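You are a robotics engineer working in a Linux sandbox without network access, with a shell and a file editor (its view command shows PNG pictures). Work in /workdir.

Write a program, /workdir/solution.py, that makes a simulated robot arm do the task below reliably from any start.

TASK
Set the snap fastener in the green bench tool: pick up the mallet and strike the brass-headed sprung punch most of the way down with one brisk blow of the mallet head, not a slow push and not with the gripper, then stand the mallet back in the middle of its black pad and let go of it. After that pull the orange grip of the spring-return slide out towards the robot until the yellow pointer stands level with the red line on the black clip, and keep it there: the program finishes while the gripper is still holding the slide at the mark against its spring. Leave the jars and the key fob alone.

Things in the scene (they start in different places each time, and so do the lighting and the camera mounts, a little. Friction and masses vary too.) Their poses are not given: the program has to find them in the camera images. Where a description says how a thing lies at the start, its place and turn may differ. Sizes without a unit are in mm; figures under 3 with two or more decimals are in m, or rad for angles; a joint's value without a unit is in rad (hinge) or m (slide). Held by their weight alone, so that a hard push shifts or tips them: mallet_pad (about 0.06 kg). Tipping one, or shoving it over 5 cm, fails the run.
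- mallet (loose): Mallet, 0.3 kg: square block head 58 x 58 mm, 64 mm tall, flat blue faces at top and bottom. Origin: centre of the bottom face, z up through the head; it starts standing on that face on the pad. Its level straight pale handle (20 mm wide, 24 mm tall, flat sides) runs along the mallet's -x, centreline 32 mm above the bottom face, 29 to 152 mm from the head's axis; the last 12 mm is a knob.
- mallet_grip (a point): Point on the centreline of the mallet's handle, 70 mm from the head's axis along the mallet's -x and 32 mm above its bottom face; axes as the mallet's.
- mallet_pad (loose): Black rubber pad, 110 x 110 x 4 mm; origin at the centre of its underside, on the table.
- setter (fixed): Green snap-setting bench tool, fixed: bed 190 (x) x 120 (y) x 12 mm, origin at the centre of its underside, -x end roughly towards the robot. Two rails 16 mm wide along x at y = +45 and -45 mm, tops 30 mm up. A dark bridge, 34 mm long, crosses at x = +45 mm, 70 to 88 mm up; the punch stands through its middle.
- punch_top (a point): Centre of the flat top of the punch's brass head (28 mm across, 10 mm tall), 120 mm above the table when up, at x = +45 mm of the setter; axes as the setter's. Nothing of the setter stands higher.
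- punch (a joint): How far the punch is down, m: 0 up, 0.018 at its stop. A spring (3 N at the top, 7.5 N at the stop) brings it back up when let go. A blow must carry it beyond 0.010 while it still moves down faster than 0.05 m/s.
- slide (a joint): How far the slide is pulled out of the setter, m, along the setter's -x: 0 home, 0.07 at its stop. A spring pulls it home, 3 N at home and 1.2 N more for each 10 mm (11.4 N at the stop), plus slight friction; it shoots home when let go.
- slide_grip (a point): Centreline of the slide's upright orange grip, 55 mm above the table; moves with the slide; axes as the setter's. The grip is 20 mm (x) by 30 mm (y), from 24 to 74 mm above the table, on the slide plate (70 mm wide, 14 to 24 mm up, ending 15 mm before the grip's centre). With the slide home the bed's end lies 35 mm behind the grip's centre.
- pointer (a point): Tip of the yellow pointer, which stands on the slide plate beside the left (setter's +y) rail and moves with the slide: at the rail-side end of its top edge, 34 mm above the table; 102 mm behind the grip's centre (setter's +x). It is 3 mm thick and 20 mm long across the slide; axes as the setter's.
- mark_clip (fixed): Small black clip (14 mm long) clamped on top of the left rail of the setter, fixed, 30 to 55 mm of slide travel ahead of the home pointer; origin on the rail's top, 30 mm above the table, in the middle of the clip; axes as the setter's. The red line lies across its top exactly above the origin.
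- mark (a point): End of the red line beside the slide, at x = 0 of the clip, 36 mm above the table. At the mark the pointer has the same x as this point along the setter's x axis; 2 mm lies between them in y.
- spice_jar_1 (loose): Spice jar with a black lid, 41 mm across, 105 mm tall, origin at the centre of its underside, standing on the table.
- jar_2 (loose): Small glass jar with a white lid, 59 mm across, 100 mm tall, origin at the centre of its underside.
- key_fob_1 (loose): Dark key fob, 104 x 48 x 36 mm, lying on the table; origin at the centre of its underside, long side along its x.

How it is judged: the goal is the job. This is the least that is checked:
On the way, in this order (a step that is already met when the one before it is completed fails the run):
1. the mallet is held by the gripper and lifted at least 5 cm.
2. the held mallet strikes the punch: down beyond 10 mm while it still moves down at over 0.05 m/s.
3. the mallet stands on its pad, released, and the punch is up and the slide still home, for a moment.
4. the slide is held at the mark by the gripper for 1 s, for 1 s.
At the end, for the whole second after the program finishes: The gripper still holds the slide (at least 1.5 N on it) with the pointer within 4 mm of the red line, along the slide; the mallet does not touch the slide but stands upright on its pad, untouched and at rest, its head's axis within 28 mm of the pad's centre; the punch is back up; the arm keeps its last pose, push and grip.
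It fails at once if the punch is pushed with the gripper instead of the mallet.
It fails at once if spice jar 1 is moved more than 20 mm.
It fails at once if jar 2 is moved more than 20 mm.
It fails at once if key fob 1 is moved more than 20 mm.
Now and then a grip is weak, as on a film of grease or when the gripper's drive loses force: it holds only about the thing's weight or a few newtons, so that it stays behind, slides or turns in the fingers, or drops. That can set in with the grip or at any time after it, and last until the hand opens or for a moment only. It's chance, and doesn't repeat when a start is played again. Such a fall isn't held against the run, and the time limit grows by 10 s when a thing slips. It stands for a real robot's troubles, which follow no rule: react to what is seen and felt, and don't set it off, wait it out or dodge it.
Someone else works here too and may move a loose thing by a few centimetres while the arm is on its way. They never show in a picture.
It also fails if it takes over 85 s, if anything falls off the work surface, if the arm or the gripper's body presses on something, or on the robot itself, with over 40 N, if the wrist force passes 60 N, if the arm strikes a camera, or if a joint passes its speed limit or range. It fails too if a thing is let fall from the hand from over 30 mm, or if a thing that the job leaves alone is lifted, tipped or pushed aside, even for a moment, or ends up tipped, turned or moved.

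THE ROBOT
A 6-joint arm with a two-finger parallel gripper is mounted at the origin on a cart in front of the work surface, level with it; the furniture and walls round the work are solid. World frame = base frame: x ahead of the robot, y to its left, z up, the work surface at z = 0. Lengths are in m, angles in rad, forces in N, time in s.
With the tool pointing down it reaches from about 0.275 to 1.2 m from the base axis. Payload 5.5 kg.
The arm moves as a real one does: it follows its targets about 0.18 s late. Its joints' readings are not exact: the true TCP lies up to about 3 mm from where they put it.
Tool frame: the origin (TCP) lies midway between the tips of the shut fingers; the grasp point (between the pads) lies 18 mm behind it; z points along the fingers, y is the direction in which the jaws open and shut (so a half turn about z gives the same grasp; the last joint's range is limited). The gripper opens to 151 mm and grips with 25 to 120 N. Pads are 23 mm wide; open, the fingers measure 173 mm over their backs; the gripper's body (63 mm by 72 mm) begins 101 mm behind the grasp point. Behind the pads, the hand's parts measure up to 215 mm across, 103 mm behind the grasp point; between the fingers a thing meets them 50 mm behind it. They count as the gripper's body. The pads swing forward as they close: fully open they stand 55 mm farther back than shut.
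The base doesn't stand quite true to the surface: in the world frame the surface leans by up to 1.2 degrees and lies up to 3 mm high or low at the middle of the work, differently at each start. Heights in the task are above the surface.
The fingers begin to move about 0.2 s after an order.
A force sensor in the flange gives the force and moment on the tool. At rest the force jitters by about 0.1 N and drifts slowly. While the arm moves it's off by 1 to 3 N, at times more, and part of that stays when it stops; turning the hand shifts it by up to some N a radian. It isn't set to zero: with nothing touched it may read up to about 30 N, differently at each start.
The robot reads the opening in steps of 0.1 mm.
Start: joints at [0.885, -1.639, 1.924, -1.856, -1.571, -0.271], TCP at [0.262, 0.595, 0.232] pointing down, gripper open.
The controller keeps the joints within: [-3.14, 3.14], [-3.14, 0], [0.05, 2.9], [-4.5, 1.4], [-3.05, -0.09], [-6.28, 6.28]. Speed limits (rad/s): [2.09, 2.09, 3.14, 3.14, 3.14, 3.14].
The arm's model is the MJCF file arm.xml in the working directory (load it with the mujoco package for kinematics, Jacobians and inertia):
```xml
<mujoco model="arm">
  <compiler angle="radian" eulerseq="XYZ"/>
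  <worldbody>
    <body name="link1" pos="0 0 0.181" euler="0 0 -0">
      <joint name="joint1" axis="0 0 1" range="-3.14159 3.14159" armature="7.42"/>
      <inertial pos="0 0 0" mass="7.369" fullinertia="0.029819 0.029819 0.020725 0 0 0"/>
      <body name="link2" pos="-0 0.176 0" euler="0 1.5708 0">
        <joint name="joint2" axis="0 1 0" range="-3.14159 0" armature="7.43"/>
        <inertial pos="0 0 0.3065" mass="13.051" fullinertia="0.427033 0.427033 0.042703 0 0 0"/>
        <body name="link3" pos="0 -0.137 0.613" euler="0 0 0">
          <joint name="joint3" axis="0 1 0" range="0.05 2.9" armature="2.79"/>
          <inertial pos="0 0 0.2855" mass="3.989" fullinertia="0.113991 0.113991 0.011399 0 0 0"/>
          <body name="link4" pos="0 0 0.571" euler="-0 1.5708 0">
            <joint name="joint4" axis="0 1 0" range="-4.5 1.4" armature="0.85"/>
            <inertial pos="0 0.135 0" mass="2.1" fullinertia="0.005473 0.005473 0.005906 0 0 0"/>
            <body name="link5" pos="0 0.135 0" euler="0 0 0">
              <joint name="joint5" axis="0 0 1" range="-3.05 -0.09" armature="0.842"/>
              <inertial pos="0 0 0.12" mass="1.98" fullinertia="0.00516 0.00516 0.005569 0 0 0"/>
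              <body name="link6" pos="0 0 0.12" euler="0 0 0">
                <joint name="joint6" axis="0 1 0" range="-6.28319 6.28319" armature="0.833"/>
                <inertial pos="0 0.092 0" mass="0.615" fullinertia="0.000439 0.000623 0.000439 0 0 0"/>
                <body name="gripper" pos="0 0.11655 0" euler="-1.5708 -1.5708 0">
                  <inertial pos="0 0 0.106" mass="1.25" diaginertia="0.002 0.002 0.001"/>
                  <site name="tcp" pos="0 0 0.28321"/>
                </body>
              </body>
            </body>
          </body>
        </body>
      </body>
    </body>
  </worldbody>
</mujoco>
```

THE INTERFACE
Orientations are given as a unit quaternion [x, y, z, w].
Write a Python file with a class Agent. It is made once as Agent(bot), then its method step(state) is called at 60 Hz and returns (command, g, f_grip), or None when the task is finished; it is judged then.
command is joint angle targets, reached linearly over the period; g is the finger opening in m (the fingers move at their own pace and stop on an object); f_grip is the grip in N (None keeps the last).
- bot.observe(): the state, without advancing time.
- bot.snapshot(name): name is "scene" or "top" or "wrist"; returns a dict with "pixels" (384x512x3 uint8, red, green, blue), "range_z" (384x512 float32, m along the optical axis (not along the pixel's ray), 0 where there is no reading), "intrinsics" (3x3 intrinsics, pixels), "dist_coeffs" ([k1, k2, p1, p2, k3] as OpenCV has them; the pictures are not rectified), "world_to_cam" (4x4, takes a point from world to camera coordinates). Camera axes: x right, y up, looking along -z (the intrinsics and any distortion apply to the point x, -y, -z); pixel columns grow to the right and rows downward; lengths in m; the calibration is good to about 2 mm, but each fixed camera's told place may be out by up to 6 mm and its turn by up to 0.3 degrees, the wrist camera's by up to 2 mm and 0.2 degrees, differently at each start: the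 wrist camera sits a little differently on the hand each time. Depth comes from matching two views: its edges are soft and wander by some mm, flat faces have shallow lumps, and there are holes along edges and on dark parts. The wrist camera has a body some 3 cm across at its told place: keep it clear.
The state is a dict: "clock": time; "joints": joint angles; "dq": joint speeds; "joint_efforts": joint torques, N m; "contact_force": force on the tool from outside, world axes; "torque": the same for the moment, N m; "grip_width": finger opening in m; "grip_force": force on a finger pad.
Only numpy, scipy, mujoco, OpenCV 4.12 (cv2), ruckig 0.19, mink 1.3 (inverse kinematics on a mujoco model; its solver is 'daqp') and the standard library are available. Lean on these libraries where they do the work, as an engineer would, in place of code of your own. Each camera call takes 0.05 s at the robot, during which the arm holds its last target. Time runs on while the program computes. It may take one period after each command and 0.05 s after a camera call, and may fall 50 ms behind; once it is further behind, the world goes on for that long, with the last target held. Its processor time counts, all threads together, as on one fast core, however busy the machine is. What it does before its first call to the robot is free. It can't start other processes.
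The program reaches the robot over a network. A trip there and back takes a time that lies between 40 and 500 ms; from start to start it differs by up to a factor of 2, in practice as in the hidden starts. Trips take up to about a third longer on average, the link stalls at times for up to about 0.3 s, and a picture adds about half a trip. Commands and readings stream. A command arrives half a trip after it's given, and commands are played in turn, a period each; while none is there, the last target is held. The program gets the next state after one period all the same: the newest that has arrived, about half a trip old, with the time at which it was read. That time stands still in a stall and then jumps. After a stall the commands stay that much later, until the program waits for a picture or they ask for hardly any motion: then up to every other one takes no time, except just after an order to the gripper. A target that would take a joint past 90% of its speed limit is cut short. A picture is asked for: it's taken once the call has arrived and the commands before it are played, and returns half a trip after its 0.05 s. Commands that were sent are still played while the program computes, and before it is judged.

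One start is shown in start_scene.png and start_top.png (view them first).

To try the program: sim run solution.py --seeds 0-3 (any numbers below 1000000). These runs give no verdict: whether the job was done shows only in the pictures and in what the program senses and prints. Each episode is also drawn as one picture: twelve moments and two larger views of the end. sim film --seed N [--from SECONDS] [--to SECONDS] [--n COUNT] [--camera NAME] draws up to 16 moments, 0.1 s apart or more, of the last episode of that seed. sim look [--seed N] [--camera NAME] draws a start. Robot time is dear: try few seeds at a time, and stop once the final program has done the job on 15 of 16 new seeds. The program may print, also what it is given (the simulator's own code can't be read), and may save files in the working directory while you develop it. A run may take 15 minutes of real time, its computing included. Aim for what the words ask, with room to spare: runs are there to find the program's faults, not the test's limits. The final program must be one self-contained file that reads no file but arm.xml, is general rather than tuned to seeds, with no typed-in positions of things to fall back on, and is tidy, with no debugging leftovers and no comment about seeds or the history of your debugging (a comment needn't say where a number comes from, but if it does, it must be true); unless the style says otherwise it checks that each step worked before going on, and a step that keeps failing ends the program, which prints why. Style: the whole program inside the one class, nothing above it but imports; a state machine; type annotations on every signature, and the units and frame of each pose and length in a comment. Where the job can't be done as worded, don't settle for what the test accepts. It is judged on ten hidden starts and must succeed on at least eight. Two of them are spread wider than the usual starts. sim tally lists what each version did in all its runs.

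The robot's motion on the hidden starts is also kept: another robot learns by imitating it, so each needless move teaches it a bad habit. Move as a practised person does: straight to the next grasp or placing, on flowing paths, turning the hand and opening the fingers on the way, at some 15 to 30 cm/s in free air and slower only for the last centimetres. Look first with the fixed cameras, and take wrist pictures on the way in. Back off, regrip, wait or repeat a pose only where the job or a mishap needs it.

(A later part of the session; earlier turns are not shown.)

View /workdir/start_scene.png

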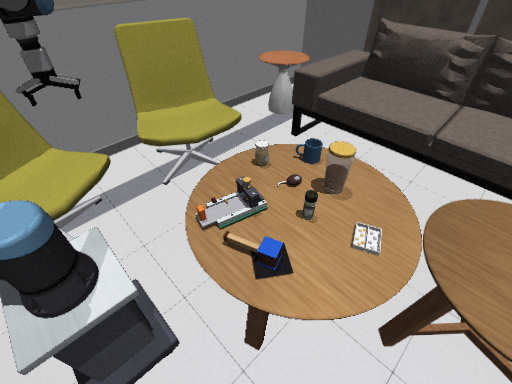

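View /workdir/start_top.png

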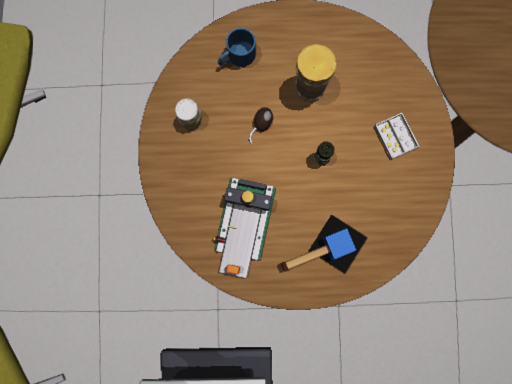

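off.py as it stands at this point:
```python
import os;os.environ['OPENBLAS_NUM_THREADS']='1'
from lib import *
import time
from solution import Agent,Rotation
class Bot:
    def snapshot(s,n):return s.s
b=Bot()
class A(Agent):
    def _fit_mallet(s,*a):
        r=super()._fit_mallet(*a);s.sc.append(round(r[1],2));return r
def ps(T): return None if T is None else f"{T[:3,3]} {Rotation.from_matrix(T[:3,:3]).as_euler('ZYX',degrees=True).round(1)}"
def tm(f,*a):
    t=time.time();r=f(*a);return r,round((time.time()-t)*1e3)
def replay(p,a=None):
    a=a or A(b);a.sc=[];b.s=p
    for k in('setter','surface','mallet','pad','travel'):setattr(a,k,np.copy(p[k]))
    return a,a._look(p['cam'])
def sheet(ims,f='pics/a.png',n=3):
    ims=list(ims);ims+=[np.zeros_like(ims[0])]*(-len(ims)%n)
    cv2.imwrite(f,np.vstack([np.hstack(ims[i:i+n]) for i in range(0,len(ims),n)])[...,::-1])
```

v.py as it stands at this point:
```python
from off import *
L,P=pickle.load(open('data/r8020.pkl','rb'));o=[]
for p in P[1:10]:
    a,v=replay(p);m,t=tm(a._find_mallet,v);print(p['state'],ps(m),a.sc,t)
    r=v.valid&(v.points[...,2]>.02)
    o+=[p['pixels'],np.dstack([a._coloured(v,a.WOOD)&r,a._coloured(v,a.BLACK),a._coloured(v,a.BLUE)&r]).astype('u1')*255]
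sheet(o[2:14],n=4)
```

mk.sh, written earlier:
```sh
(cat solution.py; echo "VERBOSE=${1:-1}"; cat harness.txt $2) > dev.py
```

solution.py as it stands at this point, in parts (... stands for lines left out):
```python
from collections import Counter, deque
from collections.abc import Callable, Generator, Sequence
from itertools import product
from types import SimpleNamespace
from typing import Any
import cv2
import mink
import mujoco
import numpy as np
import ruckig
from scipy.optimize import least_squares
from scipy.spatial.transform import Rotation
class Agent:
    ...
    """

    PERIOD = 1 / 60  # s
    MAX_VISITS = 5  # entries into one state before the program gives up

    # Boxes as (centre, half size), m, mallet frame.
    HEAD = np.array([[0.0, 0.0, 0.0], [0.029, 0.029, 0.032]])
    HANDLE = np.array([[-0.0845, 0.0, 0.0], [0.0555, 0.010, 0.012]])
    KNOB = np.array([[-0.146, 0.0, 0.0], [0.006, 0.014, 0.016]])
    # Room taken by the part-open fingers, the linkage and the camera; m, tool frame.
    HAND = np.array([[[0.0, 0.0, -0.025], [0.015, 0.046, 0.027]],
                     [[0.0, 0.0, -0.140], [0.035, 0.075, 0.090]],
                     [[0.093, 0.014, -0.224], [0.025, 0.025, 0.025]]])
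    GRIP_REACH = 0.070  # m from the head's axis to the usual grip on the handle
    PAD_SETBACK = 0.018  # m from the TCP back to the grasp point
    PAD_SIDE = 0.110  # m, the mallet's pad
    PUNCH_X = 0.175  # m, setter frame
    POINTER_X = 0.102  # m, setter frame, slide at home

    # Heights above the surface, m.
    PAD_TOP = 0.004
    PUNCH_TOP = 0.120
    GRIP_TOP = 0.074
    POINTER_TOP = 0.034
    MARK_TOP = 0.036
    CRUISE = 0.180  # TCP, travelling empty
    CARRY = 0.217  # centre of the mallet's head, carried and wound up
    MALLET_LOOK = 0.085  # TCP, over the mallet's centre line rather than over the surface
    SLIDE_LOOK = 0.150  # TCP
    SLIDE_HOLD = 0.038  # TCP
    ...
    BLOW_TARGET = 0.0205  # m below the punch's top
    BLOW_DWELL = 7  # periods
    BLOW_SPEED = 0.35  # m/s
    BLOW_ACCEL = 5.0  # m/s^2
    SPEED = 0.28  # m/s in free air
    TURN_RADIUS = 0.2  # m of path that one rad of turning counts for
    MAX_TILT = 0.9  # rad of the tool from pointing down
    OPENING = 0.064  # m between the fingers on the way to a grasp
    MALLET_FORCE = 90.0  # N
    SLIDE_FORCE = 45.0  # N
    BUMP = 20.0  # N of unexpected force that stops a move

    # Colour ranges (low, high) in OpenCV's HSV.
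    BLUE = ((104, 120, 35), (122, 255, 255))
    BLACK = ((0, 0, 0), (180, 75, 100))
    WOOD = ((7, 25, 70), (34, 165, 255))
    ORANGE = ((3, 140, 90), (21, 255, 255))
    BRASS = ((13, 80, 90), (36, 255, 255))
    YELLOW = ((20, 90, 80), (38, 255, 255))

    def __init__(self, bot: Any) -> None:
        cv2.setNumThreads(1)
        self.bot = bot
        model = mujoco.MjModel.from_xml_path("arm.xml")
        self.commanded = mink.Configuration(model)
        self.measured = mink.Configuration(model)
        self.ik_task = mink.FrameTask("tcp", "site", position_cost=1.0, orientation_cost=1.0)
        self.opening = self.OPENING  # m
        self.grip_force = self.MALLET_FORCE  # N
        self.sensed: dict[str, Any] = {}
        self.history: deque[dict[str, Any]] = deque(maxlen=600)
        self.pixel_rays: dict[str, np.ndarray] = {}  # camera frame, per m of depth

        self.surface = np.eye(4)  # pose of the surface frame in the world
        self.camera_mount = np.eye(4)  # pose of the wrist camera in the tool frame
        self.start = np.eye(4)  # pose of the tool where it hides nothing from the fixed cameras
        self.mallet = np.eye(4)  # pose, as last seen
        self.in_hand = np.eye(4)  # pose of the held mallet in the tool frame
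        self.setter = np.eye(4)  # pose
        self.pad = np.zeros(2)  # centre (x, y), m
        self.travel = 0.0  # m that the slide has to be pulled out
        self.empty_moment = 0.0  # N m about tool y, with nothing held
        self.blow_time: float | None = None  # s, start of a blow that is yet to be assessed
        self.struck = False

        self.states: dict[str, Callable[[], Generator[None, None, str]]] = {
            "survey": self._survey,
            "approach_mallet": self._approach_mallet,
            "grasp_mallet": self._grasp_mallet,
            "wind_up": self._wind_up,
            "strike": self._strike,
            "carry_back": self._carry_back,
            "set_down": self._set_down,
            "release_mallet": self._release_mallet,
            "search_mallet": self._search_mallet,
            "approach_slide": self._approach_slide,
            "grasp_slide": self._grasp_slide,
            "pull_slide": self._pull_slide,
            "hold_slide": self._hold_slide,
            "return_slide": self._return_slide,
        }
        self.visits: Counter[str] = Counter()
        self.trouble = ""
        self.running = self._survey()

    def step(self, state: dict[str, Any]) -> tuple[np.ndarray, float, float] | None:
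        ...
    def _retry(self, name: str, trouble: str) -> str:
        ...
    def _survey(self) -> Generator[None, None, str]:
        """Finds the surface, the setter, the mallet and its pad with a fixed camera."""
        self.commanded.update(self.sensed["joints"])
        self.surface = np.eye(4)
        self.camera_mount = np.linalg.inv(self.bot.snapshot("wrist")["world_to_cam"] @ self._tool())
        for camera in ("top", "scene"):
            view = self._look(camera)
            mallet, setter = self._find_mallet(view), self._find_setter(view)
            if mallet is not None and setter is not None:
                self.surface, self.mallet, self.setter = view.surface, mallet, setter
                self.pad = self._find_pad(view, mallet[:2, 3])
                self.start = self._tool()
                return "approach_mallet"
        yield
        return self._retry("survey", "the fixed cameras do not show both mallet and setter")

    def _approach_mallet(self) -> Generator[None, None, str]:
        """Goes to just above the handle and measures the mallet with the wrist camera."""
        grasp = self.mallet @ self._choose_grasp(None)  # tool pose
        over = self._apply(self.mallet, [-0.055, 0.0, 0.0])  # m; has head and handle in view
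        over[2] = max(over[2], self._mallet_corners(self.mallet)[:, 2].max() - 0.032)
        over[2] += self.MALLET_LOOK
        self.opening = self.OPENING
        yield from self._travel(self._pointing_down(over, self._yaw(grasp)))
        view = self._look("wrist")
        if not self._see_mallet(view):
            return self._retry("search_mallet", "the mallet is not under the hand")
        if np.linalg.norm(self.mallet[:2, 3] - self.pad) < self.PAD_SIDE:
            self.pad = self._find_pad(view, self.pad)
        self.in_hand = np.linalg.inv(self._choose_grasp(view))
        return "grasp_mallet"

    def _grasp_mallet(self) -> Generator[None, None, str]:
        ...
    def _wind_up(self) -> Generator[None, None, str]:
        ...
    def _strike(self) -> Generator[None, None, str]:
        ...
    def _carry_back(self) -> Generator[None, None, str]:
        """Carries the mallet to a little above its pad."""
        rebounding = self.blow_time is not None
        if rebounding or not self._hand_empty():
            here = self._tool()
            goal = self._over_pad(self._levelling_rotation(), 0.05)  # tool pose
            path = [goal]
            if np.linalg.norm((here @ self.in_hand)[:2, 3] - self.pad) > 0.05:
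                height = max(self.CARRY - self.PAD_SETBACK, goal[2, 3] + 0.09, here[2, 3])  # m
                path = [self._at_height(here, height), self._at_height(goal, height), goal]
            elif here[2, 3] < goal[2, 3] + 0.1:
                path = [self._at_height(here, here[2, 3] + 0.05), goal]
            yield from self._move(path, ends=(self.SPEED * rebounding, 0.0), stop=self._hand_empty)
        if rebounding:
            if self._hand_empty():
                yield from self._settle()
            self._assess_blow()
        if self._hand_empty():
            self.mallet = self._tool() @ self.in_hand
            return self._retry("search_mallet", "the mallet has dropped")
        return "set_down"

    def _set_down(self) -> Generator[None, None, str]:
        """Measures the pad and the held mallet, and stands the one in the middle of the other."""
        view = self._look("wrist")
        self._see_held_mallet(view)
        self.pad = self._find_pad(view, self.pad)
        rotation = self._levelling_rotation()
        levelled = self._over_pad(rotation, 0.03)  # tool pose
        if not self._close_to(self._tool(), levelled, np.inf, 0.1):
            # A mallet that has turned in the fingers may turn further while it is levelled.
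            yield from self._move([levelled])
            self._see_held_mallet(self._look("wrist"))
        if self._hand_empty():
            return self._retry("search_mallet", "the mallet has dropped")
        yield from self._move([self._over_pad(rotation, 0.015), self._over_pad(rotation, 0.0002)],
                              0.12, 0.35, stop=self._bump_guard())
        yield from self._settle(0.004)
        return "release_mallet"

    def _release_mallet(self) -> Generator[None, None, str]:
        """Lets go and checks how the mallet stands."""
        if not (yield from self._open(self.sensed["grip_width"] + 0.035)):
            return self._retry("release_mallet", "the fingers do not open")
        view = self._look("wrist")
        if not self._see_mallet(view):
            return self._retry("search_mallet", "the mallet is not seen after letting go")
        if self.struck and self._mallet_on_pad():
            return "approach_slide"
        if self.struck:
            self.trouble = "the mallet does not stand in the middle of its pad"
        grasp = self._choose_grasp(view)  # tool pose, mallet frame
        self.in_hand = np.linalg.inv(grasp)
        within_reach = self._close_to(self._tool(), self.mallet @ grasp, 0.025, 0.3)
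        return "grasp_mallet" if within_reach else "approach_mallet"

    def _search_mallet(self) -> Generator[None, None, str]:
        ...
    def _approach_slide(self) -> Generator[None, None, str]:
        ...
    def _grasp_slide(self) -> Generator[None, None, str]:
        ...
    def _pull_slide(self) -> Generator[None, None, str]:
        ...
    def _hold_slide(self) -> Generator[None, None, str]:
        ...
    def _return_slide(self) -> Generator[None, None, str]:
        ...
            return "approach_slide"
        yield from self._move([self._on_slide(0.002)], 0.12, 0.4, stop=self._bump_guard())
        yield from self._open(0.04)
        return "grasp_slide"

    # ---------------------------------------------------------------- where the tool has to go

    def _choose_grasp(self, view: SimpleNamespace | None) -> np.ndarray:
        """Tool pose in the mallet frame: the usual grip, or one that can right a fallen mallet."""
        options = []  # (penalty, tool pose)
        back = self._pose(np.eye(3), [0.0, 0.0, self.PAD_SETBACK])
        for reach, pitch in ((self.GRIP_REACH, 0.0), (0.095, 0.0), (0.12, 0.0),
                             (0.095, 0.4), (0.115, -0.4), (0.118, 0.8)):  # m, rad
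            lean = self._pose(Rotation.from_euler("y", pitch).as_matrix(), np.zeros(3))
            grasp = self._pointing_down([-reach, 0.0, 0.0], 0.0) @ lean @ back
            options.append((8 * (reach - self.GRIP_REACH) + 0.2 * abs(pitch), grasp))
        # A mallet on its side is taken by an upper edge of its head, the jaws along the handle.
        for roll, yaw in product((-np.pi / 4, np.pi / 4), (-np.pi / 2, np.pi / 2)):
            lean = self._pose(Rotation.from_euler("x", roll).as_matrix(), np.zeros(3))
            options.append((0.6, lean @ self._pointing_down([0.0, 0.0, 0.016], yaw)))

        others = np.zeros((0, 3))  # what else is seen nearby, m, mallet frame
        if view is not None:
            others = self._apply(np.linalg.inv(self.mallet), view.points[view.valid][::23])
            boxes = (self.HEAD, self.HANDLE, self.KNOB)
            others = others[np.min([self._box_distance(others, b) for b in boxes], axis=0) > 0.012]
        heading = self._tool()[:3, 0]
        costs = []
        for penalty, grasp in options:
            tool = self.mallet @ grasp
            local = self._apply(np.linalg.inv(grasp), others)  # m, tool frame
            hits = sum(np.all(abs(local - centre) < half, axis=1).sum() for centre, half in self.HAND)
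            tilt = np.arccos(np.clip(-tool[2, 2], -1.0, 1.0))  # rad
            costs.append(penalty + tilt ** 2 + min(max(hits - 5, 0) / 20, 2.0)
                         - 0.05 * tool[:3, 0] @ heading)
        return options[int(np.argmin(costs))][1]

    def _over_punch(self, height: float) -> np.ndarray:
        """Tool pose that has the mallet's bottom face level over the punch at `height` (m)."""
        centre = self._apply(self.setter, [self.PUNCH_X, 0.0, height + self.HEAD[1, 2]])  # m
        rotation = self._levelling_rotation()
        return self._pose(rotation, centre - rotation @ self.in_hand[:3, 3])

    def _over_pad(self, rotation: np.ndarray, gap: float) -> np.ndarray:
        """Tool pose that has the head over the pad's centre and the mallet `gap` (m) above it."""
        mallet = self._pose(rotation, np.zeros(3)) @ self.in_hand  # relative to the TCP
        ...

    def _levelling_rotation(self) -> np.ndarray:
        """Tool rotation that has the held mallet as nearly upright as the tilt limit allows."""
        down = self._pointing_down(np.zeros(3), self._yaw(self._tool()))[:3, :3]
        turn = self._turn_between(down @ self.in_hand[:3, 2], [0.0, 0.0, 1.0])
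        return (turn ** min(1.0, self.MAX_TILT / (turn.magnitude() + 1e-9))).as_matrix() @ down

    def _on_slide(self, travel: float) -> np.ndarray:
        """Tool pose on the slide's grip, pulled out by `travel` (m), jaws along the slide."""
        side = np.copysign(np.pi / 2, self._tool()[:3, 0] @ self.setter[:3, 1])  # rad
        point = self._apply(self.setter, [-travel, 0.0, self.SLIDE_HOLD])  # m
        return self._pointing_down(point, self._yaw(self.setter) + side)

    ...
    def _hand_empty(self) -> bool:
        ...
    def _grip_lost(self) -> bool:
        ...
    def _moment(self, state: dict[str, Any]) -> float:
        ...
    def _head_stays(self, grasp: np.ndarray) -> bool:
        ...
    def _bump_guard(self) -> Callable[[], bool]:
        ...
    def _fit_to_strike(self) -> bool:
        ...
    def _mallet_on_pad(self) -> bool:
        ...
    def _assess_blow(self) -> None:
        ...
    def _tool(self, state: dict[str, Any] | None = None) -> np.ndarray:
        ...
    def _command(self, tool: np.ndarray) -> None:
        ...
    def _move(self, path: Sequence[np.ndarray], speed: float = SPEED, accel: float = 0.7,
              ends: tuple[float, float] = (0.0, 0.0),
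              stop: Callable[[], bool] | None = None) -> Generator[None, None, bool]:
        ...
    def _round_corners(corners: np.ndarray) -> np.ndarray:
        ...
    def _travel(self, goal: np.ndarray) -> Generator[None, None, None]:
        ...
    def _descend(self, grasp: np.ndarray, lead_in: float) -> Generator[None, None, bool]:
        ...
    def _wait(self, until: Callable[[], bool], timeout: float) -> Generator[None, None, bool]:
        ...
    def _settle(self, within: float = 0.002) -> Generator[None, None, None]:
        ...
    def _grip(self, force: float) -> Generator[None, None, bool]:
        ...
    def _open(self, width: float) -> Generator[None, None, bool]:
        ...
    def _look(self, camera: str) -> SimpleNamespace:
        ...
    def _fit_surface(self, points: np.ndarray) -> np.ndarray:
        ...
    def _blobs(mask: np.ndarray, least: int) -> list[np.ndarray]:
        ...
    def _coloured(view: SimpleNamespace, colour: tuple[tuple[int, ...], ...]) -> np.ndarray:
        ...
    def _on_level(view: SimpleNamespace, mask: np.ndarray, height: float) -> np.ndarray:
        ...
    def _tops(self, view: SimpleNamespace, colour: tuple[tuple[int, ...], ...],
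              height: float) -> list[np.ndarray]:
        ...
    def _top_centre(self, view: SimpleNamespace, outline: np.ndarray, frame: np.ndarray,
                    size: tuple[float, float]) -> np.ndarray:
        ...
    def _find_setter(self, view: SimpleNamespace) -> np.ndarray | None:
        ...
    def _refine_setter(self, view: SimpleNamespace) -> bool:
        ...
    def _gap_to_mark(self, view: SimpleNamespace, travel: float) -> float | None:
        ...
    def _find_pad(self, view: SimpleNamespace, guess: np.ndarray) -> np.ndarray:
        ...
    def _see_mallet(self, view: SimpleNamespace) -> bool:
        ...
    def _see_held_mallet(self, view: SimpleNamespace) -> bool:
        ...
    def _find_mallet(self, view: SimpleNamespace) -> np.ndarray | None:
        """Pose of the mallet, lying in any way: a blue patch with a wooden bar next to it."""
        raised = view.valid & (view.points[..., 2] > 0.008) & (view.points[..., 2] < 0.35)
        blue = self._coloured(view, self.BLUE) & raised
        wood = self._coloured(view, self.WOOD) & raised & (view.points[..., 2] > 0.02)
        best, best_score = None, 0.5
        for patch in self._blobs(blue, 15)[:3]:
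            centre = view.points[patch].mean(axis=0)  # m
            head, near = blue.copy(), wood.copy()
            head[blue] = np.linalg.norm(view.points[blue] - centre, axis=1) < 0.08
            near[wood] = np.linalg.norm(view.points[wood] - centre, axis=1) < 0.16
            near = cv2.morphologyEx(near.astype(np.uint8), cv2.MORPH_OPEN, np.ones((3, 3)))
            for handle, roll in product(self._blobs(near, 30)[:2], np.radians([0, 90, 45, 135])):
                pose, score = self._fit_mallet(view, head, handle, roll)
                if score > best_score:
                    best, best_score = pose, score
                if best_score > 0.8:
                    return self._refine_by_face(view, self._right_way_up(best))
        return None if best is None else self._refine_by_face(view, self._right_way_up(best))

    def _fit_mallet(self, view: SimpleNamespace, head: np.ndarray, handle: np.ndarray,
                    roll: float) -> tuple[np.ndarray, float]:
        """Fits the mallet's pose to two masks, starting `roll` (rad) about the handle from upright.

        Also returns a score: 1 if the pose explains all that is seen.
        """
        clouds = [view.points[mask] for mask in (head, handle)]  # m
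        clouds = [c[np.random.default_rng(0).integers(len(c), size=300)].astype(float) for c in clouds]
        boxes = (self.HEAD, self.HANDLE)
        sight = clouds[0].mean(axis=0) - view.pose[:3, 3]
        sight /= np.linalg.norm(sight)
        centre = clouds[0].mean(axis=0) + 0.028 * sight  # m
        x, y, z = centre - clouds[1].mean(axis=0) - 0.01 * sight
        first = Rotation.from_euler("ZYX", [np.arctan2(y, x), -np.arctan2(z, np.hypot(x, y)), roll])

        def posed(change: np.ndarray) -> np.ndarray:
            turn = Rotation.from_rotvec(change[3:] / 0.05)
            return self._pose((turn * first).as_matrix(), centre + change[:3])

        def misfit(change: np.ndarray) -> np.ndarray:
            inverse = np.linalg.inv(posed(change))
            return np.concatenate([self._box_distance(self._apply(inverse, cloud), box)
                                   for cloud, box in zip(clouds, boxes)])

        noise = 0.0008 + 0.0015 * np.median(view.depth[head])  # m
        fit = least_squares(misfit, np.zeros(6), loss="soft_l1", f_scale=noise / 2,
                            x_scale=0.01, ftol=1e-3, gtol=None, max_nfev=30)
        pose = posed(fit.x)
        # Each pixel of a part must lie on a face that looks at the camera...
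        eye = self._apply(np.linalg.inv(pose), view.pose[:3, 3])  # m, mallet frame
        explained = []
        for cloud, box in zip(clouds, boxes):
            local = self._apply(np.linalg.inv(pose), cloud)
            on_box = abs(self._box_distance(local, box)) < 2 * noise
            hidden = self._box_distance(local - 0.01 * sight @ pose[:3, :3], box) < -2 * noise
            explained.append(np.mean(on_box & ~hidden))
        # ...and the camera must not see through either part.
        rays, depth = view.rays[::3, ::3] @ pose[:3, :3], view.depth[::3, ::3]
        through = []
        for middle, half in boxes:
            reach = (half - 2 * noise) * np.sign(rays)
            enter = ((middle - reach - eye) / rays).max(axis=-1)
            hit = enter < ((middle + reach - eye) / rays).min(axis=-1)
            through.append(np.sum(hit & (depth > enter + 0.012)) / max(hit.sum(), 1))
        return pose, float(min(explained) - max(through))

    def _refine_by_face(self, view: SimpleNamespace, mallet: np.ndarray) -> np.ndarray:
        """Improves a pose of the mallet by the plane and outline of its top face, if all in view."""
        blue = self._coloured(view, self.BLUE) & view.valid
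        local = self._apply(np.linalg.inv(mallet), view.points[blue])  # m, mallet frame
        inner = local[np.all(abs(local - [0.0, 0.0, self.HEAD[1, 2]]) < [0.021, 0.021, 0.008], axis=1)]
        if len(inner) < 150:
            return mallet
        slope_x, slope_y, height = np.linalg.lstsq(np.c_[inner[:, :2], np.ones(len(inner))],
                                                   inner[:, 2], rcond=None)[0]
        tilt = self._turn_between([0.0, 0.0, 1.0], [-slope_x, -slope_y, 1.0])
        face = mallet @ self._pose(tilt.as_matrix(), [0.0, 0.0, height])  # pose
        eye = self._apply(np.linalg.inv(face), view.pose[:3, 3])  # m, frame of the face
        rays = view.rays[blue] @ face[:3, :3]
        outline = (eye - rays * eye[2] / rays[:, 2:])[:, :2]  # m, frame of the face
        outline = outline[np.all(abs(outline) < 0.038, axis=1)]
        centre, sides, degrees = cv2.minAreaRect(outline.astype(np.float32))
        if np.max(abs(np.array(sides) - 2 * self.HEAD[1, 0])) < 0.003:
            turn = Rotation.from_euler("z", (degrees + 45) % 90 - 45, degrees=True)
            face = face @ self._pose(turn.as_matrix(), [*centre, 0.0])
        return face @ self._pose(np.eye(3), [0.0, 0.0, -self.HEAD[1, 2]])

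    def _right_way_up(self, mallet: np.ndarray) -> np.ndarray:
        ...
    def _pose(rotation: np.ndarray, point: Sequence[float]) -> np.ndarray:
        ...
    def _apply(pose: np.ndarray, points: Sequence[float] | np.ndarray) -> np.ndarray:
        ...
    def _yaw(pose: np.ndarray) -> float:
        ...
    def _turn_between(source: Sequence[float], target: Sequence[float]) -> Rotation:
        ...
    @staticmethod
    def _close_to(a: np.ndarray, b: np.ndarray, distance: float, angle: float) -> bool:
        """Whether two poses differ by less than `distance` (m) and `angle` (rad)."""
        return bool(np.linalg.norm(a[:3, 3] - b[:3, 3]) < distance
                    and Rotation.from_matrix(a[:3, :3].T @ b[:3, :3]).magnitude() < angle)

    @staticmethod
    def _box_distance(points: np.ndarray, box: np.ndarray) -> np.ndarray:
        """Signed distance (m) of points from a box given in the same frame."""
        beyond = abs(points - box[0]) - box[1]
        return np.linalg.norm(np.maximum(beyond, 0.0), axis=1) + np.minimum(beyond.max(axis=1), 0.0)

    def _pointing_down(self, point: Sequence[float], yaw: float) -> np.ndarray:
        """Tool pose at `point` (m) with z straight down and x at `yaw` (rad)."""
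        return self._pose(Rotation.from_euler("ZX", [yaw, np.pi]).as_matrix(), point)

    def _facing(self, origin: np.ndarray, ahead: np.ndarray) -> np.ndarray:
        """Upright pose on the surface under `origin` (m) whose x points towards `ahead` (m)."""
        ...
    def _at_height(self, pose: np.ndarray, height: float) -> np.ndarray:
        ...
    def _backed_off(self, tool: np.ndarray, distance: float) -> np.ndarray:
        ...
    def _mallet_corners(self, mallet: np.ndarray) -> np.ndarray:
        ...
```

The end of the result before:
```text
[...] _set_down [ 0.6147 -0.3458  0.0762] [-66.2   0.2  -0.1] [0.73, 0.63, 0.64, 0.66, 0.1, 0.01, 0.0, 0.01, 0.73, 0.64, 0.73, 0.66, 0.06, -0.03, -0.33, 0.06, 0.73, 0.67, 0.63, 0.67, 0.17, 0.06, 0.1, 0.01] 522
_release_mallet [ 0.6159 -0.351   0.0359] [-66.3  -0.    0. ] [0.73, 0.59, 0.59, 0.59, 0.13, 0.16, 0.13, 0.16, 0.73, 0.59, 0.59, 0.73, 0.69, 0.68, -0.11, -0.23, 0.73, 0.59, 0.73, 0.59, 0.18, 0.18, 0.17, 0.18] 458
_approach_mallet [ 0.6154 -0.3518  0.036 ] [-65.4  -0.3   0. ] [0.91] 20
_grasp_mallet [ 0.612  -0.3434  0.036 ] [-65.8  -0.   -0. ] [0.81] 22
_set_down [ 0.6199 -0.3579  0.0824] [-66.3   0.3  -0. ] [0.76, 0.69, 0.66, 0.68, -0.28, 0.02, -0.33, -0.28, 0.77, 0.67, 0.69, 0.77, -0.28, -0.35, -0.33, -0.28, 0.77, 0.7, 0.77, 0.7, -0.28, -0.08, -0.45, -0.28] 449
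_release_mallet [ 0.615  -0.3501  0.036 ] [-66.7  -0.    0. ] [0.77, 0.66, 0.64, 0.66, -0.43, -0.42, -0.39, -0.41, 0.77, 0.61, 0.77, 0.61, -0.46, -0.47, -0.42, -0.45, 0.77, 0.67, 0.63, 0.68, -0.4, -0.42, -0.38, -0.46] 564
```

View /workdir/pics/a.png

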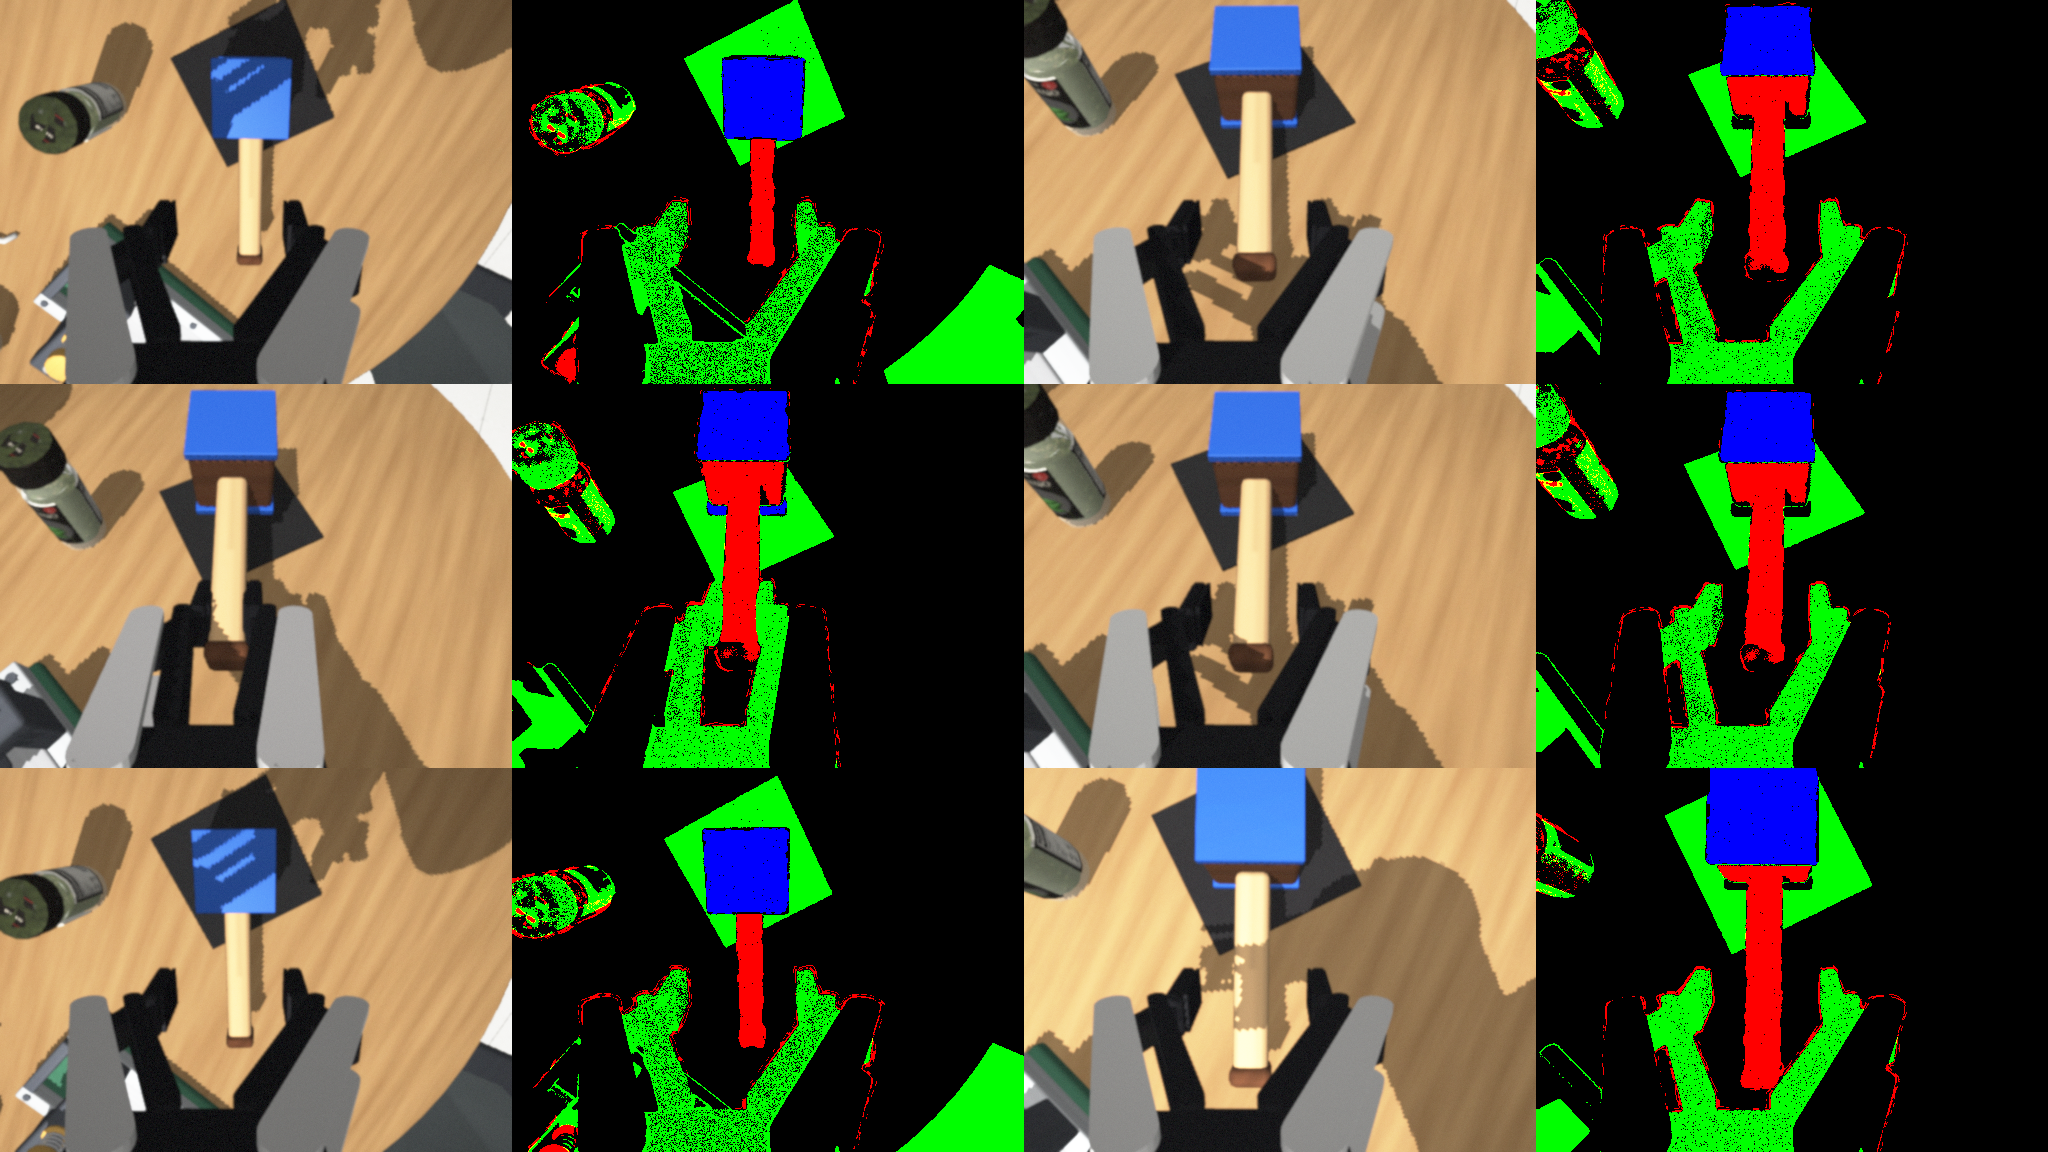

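```bash
cd /workdir; cat > ed.py <<'E'
s=open('/workdir/solution.py').read()
def R(a,b,n=1):
    global s
    assert s.count(a)>=1 and (n==0 or s.count(a)==n),(s.count(a),a)
    s=s.replace(a,b)
def B(a,z,b):
    global s
    i=s.index(a);j=s.index(z,i);s=s[:i]+b+s[j:]
def W(): open('/workdir/solution.py','w').write(s)
E
python - <<'E'
from ed import *
R('''    HANDLE = np''','''    CORE = np.array([[0.0, 0.0, 0.0], [0.027, 0.027, 0.026]])  # the wood between the blue faces
    HANDLE = np''')
B('''        others = np.zeros((0, 3))''','''    def _over_punch''','''        heading = self._tool()[:3, 0]
        costs = []
        for penalty, grasp in options:
            tool = self.mallet @ grasp
            tilt = np.arccos(np.clip(-tool[2, 2], -1.0, 1.0))  # rad
            costs.append(penalty + tilt ** 2 + self._crowding(tool) - 0.05 * tool[:3, 0] @ heading)
        return options[int(np.argmin(costs))][1]

    def _crowding(self, tool: np.ndarray) -> float:
        """Cost of a tool pose: 0 if the hand is clear of things and the wrist of the arm's base."""
        wrist = self._backed_off(tool, self.WRIST_SETBACK)[:2, 3]  # m
        return self._overlap(tool, self.HAND) + 50 * max(self.WRIST_ROOM - np.linalg.norm(wrist), 0.0)

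    def _overlap(self, pose: np.ndarray, boxes: Sequence[np.ndarray]) -> float:
        """Cost, 0 to 2, of the obstacles within `boxes` (m, in the frame at `pose`)."""
        local = self._apply(np.linalg.inv(pose), self.obstacles)
        hits = sum(np.all(abs(local - centre) < half, axis=1).sum() for centre, half in boxes)
        return float(np.clip((hits - 3) / 20, 0.0, 2.0))

''')
R('def _choose_grasp(self, view: SimpleNamespace | None)','def _choose_grasp(self)')
R('_choose_grasp(None)','_choose_grasp()');R('_choose_grasp(view)','_choose_grasp()',0)
R('''    PAD_SIDE =''','''    WRIST_SETBACK = 0.400  # m from the TCP back to the wrist's centre
    WRIST_ROOM = 0.340  # m from the base axis that the wrist of a tilted hand keeps clear
    PAD_SIDE =''')
R('''        wrist = self._backed_off(tool, self.WRIST_SETBACK)[:2, 3]  # m
        return self._overlap(tool, self.HAND) + 50 * max(self.WRIST_ROOM - np.linalg.norm(wrist), 0.0)
''','''        wrist = np.linalg.norm(self._backed_off(tool, self.WRIST_SETBACK)[:2, 3])  # m from the base
        room = min(self.WRIST_ROOM, np.linalg.norm(tool[:2, 3]) - 0.01)  # m
        return self._overlap(tool, self.HAND) + 50 * max(room - wrist, 0.0)
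''')
R('''        self.travel = 0.0 ''','''        self.obstacles = np.zeros((0, 3))  # points on everything but the mallet, m
        self.travel = 0.0 ''')
R('''                self.start = self._tool()
''','''                points = view.points[view.valid & (abs(view.points[..., 2] - 0.115) < 0.1)]  # m
                local = self._apply(np.linalg.inv(mallet), points)  # m, mallet frame
                self.obstacles = points[self._distance(local, (self.HEAD, *self.WOODEN)) > 0.02]
                self.start = self._tool()
''')
R('''    # Room taken''','''    WOODEN = (CORE, HANDLE, KNOB)
    # Room taken''')
B('''    def _box_distance''','''    def _pointing_down''','''    def _distance(points: np.ndarray, boxes: Sequence[np.ndarray]) -> np.ndarray:
        """Signed distance (m) of points from the nearest of some boxes in the same frame."""
        boxes = np.array(boxes)
        beyond = abs(points - boxes[:, :1]) - boxes[:, 1:]
        outside = np.linalg.norm(np.maximum(beyond, 0.0), axis=2)
        return (outside + np.minimum(beyond.max(axis=2), 0.0)).min(axis=0)

''')
R('_box_distance','_distance',0)
R('''        boxes = (self.HEAD, self.HANDLE)
''','''        parts = ((self.HEAD,), self.WOODEN)
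''')
R('''cloud), box)
                                   for cloud, box in zip(clouds, boxes)''','''cloud), part)
                                   for cloud, part in zip(clouds, parts)''')
R('for cloud, box in zip(clouds, boxes)','for cloud, part in zip(clouds, parts)')
R('on_box = abs(self._distance(local, box))','on_part = abs(self._distance(local, part))');R('pose[:3, :3], box)','pose[:3, :3], part)');R('on_box &','on_part &')
R('for middle, half in boxes:','for middle, half in (self.HEAD, self.HANDLE):')
R('WOOD = ((7, 25, 70), (34, 165, 255))','WOOD = ((4, 25, 35), (34, 175, 255))')
R('goal = self._over_pad(self._levelling_rotation(), 0.05)','goal = self._over_pad(self._placing_rotation(), 0.05)')
R('''        rotation = self._levelling_rotation()
        levelled''','''        rotation = self._placing_rotation()
        levelled''')
R('''    def _on_slide(''','''    def _placing_rotation(self) -> np.ndarray:
        """The levelling rotation, turned about the vertical if hand or handle lacks room at the pad."""
        level = self._levelling_rotation()
        handle = [box + [[0.0], [0.006]] for box in (self.HANDLE, self.KNOB)]  # m, mallet frame
        options = []  # (cost, tool rotation)
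        for turn in sorted(np.linspace(-2.4, 2.4, 25), key=abs):  # rad
            tool = self._over_pad(Rotation.from_euler("z", turn).as_matrix() @ level, 0.0)
            cost = self._crowding(tool) + self._overlap(tool @ self.in_hand, handle)
            options.append((cost, tool[:3, :3]))
            if cost == 0.0:
                break
        return min(options, key=lambda option: option[0])[1]

    def _on_slide(''')
W()
E
cat > v.py <<'E'
from off import *
for f in('8020','3813'):
 L,P=pickle.load(open(f'data/r{f}.pkl','rb'));o=[]
 for p in P[1:10]:
    a,v=replay(p);m,t=tm(a._find_mallet,v);print(p['state'],ps(m),a.sc,t)
class B2:
    def snapshot(s,n):return s.d[n]
for i in range(8):
    bb=B2();bb.d=pickle.load(open(f'data/s{i}.pkl','rb'));a=A(bb);a.sc=[];print(tm(a.step,bb.d['st'])[1],a.sc,ps(a.mallet),len(a.obstacles),ps(a._choose_grasp()),tm(a._choose_grasp)[1])
    a.in_hand=np.linalg.inv(a._choose_grasp())
E
python v.py
```

```text
_survey [ 0.6249 -0.3419  0.037 ] [-64.6   5.3  -0.4] [-0.25, -0.16, -0.47, -0.25, 0.9] 99
_approach_mallet [ 0.6165 -0.3486  0.0359] [-66.2  -0.1  -0. ] [0.95] 20
_grasp_mallet [ 0.6164 -0.3465  0.0359] [-65.8  -0.4   0. ] [0.96] 27
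_set_down [ 0.6147 -0.3458  0.0762] [-66.2   0.2  -0.1] [0.94] 29
_release_mallet [ 0.6156 -0.3505  0.0359] [-65.7  -0.   -0. ] [0.95] 26
_approach_mallet [ 0.6154 -0.3519  0.036 ] [-65.4  -0.3   0. ] [0.96] 22
_grasp_mallet [ 0.612  -0.3434  0.036 ] [-65.8  -0.   -0. ] [0.96] 26
_set_down [ 0.6203 -0.3565  0.0824] [-65.8   0.3  -0. ] [0.92] 22
_release_mallet [ 0.6157 -0.3495  0.036 ] [-66.4  -0.    0. ] [0.96] 23
_survey [ 0.6041 -0.3688  0.0368] [-86.2  -1.    1.1] [0.95] 18
_approach_mallet [ 0.6012 -0.37    0.0361] [-86.   -0.4   0.1] [0.96] 19
_grasp_mallet [ 0.6019 -0.3671  0.0361] [-86.1   0.    0. ] [0.98] 26
_set_down [ 0.603  -0.3546  0.0778] [-86.2   0.3  -0. ] [0.9] 26
_release_mallet [ 0.606  -0.365   0.0361] [-85.8  -0.   -0. ] [0.96] 27
_approach_mallet [ 0.6046 -0.3665  0.0361] [-85.6  -0.3  -0.1] [0.96] 21
_grasp_mallet [ 0.6043 -0.3618  0.0361] [-85.7  -0.3  -0. ] [0.94] 25
_set_down [ 0.6044 -0.3602  0.0775] [-85.    0.1   0. ] [0.92] 23
_release_mallet [ 0.6045 -0.3568  0.0362] [-86.1  -0.5   0.1] [0.96] 22
72 [0.94] [ 0.6057 -0.3672  0.037 ] [-85.8  -0.7   0.8] 8129 [-0.07  -0.    -0.018] [  0.   0. 180.] 7
70 [0.89] [ 0.4488 -0.3806  0.0342] [-44.5   1.8  -0.5] 8386 [-0.07  -0.    -0.018] [  0.   0. 180.] 7
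70 [0.91] [ 0.6263 -0.3461  0.0364] [-66.3  -0.3  -4.7] 7834 [-0.07  -0.    -0.018] [  0.   0. 180.] 7
65 [0.89] [ 0.5235 -0.365   0.0351] [-33.5   5.7   8.6] 7632 [-0.07  -0.    -0.018] [  0.   0. 180.] 7
130 [0.73, 0.66, 0.7, 0.75] [ 0.5741 -0.3407  0.035 ] [-65.4   7.5 -23.9] 7923 [-0.07  -0.    -0.018] [  0.   0. 180.] 7
69 [0.91] [ 0.5089 -0.3731  0.0362] [-76.4  -2.6  12.6] 7831 [-0.07  -0.    -0.018] [  0.   0. 180.] 7
203 [0.69, 0.53, 0.68, 0.53, -0.55, -0.59, -0.59, -0.58] [ 0.5526 -0.398   0.0362] [-16.2   1.7   4.8] 8094 [-0.07  -0.    -0.018] [  0.   0. 180.] 7
68 [0.9] [ 0.4432 -0.3147  0.038 ] [-79.8   3.6  -2.8] 8040 [-0.07  -0.    -0.018] [  0.   0. 180.] 7
```

```bash
cd /workdir; python - <<'E'
from ed import *
R('best, best_score = None, 0.5','best, best_score = None, 0.4')
B('''        outline = outline[np.all(abs(outline) < 0.038''','''        return face @ self._pose(np.eye(3)''','''        on_face = np.all(abs(outline) < 0.045, axis=1)
        border = np.pad(np.zeros(np.subtract(blue.shape, 4), bool), 2, constant_values=True)
        outline, cut = outline[on_face], outline[on_face & border[blue]]
        centre, sides, degrees = cv2.minAreaRect(outline.astype(np.float32))
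        half = self.HEAD[1, 0]  # m
        if np.max(abs(np.array(sides) - 2 * half)) < 0.003:
            turn = Rotation.from_euler("z", (degrees + 45) % 90 - 45, degrees=True)
            face = face @ self._pose(turn.as_matrix(), [*centre, 0.0])
        elif len(cut):  # go by the edges away from the picture's border
            low, high = outline.min(axis=0), outline.max(axis=0)
            centre = np.where(cut.mean(axis=0) > (low + high) / 2, low + half, high - half)
            face = face @ self._pose(np.eye(3), [*centre, 0.0])
''')
R('of its top face, if all in view."""','of its top face, if in view."""')
W()
E
python v.py | head -9; sh mk.sh; sim run dev.py --seeds 1-2
```

```text
_survey [ 0.6249 -0.3419  0.037 ] [-64.6   5.3  -0.4] [-0.25, -0.16, -0.47, -0.25, 0.9] 103
_approach_mallet [ 0.6165 -0.3486  0.0359] [-66.2  -0.1  -0. ] [0.95] 24
_grasp_mallet [ 0.6164 -0.3465  0.0359] [-65.8  -0.4   0. ] [0.96] 28
_set_down [ 0.6147 -0.3458  0.0762] [-66.2   0.2  -0.1] [0.94] 32
_release_mallet [ 0.6156 -0.3505  0.0359] [-65.7  -0.   -0. ] [0.95] 27
_approach_mallet [ 0.6154 -0.3519  0.036 ] [-65.4  -0.3   0. ] [0.96] 23
_grasp_mallet [ 0.6099 -0.3375  0.036 ] [-65.7  -0.   -0. ] [0.96] 29
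_set_down [ 0.6123 -0.3424  0.0825] [-66.1   0.3  -0. ] [0.92] 24
_release_mallet [ 0.6088 -0.3353  0.036 ] [-66.  -0.   0.] [0.96] 26
seed 1: ran (24.78 s, 0.2 s of it while the program computed)
  peaks (forces smoothed over 0.04 s; joint_speed as a share of its limit): {'wrist_N': 18.63, 'joint_speed': 0.37}
  printed:
      0.0 _approach_mallet M [ 452.8 -382.6   34.1] [-44.3  -4.4   6.5] H [0. 0. 0.] [0. 0. 0.] pad [ 451. -383.] S [520.1 -69.4] tr 0.0
      4.8 _grasp_mallet M [ 454.2 -386.8   36. ] [-44.1   0.    0. ] H [ 70.   0. -18.] [   0.    0. -180.] pad [ 455. -391.] S [520.1 -69.4] tr 0.0
      7.1 _wind_up M [ 454.2 -386.4   36. ] [-44.3   0.    0. ] H [ 70.   0. -18.] [   0.    0. -180.] pad [ 455. -391.] S [520.1 -69.4] tr 0.0
      9.6 _strike M [689.  -47.9 213.8] [-44.7   0.3   0. ] H [ 69.7  -1.5 -16.7] [   0.7   -0.  -180. ] pad [ 455. -391.] S [528.2 -77.7] tr 0.0
      10.5 _carry_back M [689.  -47.9 213.8] [-44.7   0.3   0. ] H [ 69.7  -1.5 -16.7] [   0.7   -0.  -180. ] pad [ 455. -391.] S [528.2 -77.7] tr 0.0
    Blow: 15.8 mm deep, 0.08 m/s past 11 mm, 4.4 N: good.
      12.6 _set_down M [ 454.8 -389.5   96.8] [-44.5  -0.2   0.1] H [ 69.7  -1.3 -16.7] [   0.4    0.1 -179.9] pad [ 455. -391.] S [528.2 -77.7] tr 0.0
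      13.9 _release_mallet M [ 454.8 -389.5   96.8] [-44.5  -0.2   0.1] H [ 69.7  -1.3 -16.7] [   0.4    0.1 -179.9] pad [ 455. -391.] S [528.2 -77.7] tr 0.0
      14.4 _approach_slide M [ 454.2 -390.3   36. ] [-45.2   0.    0. ] H [ 69.7  -1.3 -16.7] [   0.4    0.1 -179.9] pad [ 455. -391.] S [528.2 -77.7] tr 0.0
      18.1 _grasp_slide M [ 454.2 -390.3   36. ] [-45.2   0.    0. ] H [ 69.7  -1.3 -16.7] [   0.4    0.1 -179.9] pad [ 455. -391.] S [527.3 -80.7] tr 46.2
      18.8 _pull_slide M [ 454.2 -390.3   36. ] [-45.2   0.    0. ] H [ 69.7  -1.3 -16.7] [   0.4    0.1 -179.9] pad [ 455. -391.] S [527.3 -80.7] tr 46.2
    19.8 s: the pointer is 3.3 mm off the mark; next: pull_slide
      19.8 _pull_slide M [ 454.2 -390.3   36. ] [-45.2   0.    0. ] H [ 69.7  -1.3 -16.7] [   0.4    0.1 -179.9] pad [ 455. -391.] S [527.3 -80.7] tr 49.5
      20.6 _hold_slide M [ 454.2 -390.3   36. ] [-45.2   0.    0. ] H [ 69.7  -1.3 -16.7] [   0.4    0.1 -179.9] pad [ 455. -391.] S [527.3 -80.7] tr 49.5
    Holding the slide 0.0 mm from the mark.
    data/r4207.pkl
seed 2: ran (23.23 s, 0.27 s of it while the program computed)
  peaks (forces smoothed over 0.04 s; joint_speed as a share of its limit): {'wrist_N': 13.34, 'joint_speed': 0.32}
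  printed:
      0.0 _approach_mallet M [ 624.9 -341.9   37. ] [-64.6   5.3  -0.4] H [0. 0. 0.] [0. 0. 0.] pad [ 621. -348.] S [506.8 -34.5] tr 0.0
      5.0 _grasp_mallet M [ 616.5 -348.9   36. ] [-66.1   0.    0. ] H [ 70.   0. -18.] [   0.    0. -180.] pad [ 615. -352.] S [506.8 -34.5] tr 0.0
      7.3 _wind_up M [ 616.9 -347.5   36. ] [-65.5   0.    0. ] H [ 70.   0. -18.] [   0.    0. -180.] pad [ 615. -352.] S [506.8 -34.5] tr 0.0
      9.2 _strike M [ 670.  -102.5  214. ] [-66.2  -0.1   0. ] H [ 69.1  -0.6 -16.8] [   0.2    0.2 -179.9] pad [ 615. -352.] S [503.3 -37.7] tr 0.0
      10.1 _carry_back M [ 670.  -102.5  214. ] [-66.2  -0.1   0. ] H [ 69.1  -0.6 -16.8] [   0.2    0.2 -179.9] pad [ 615. -352.] S [503.3 -37.7] tr 0.0
    Blow: 15.6 mm deep, 0.08 m/s past 11 mm, 8.1 N: good.
      11.6 _set_down M [ 614.7 -350.8   96.9] [-65.4   0.1  -0.1] H [ 69.3  -0.6 -16.8] [  -0.7    0.  -180. ] pad [ 615. -352.] S [503.3 -37.7] tr 0.0
      13.0 _release_mallet M [ 614.7 -350.8   96.9] [-65.4   0.1  -0.1] H [ 69.3  -0.6 -16.8] [  -0.7    0.  -180. ] pad [ 615. -352.] S [503.3 -37.7] tr 0.0
      13.4 _approach_slide M [ 614.7 -351.    36. ] [-65.8   0.    0. ] H [ 69.3  -0.6 -16.8] [  -0.7    0.  -180. ] pad [ 615. -352.] S [503.3 -37.7] tr 0.0
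      17.1 _grasp_slide M [ 614.7 -351.    36. ] [-65.8   0.    0. ] H [ 69.3  -0.6 -16.8] [  -0.7    0.  -180. ] pad [ 615. -352.] S [502.5 -38.9] tr 39.1
      17.9 _pull_slide M [ 614.7 -351.    36. ] [-65.8   0.    0. ] H [ 69.3  -0.6 -16.8] [  -0.7    0.  -180. ] pad [ 615. -352.] S [502.5 -38.9] tr 39.1
      18.9 _hold_slide M [ 614.7 -351.    36. ] [-65.8   0.    0. ] H [ 69.3  -0.6 -16.8] [  -0.7    0.  -180. ] pad [ 615. -352.] S [502.5 -38.9] tr 39.1
    Holding the slide 1.4 mm from the mark.
    data/r8020.pkl
seed 1 drawn, picture: /workdir/pics/film_14_1.png
seed 2 drawn, picture: /workdir/pics/film_14_2.png
2 run
```

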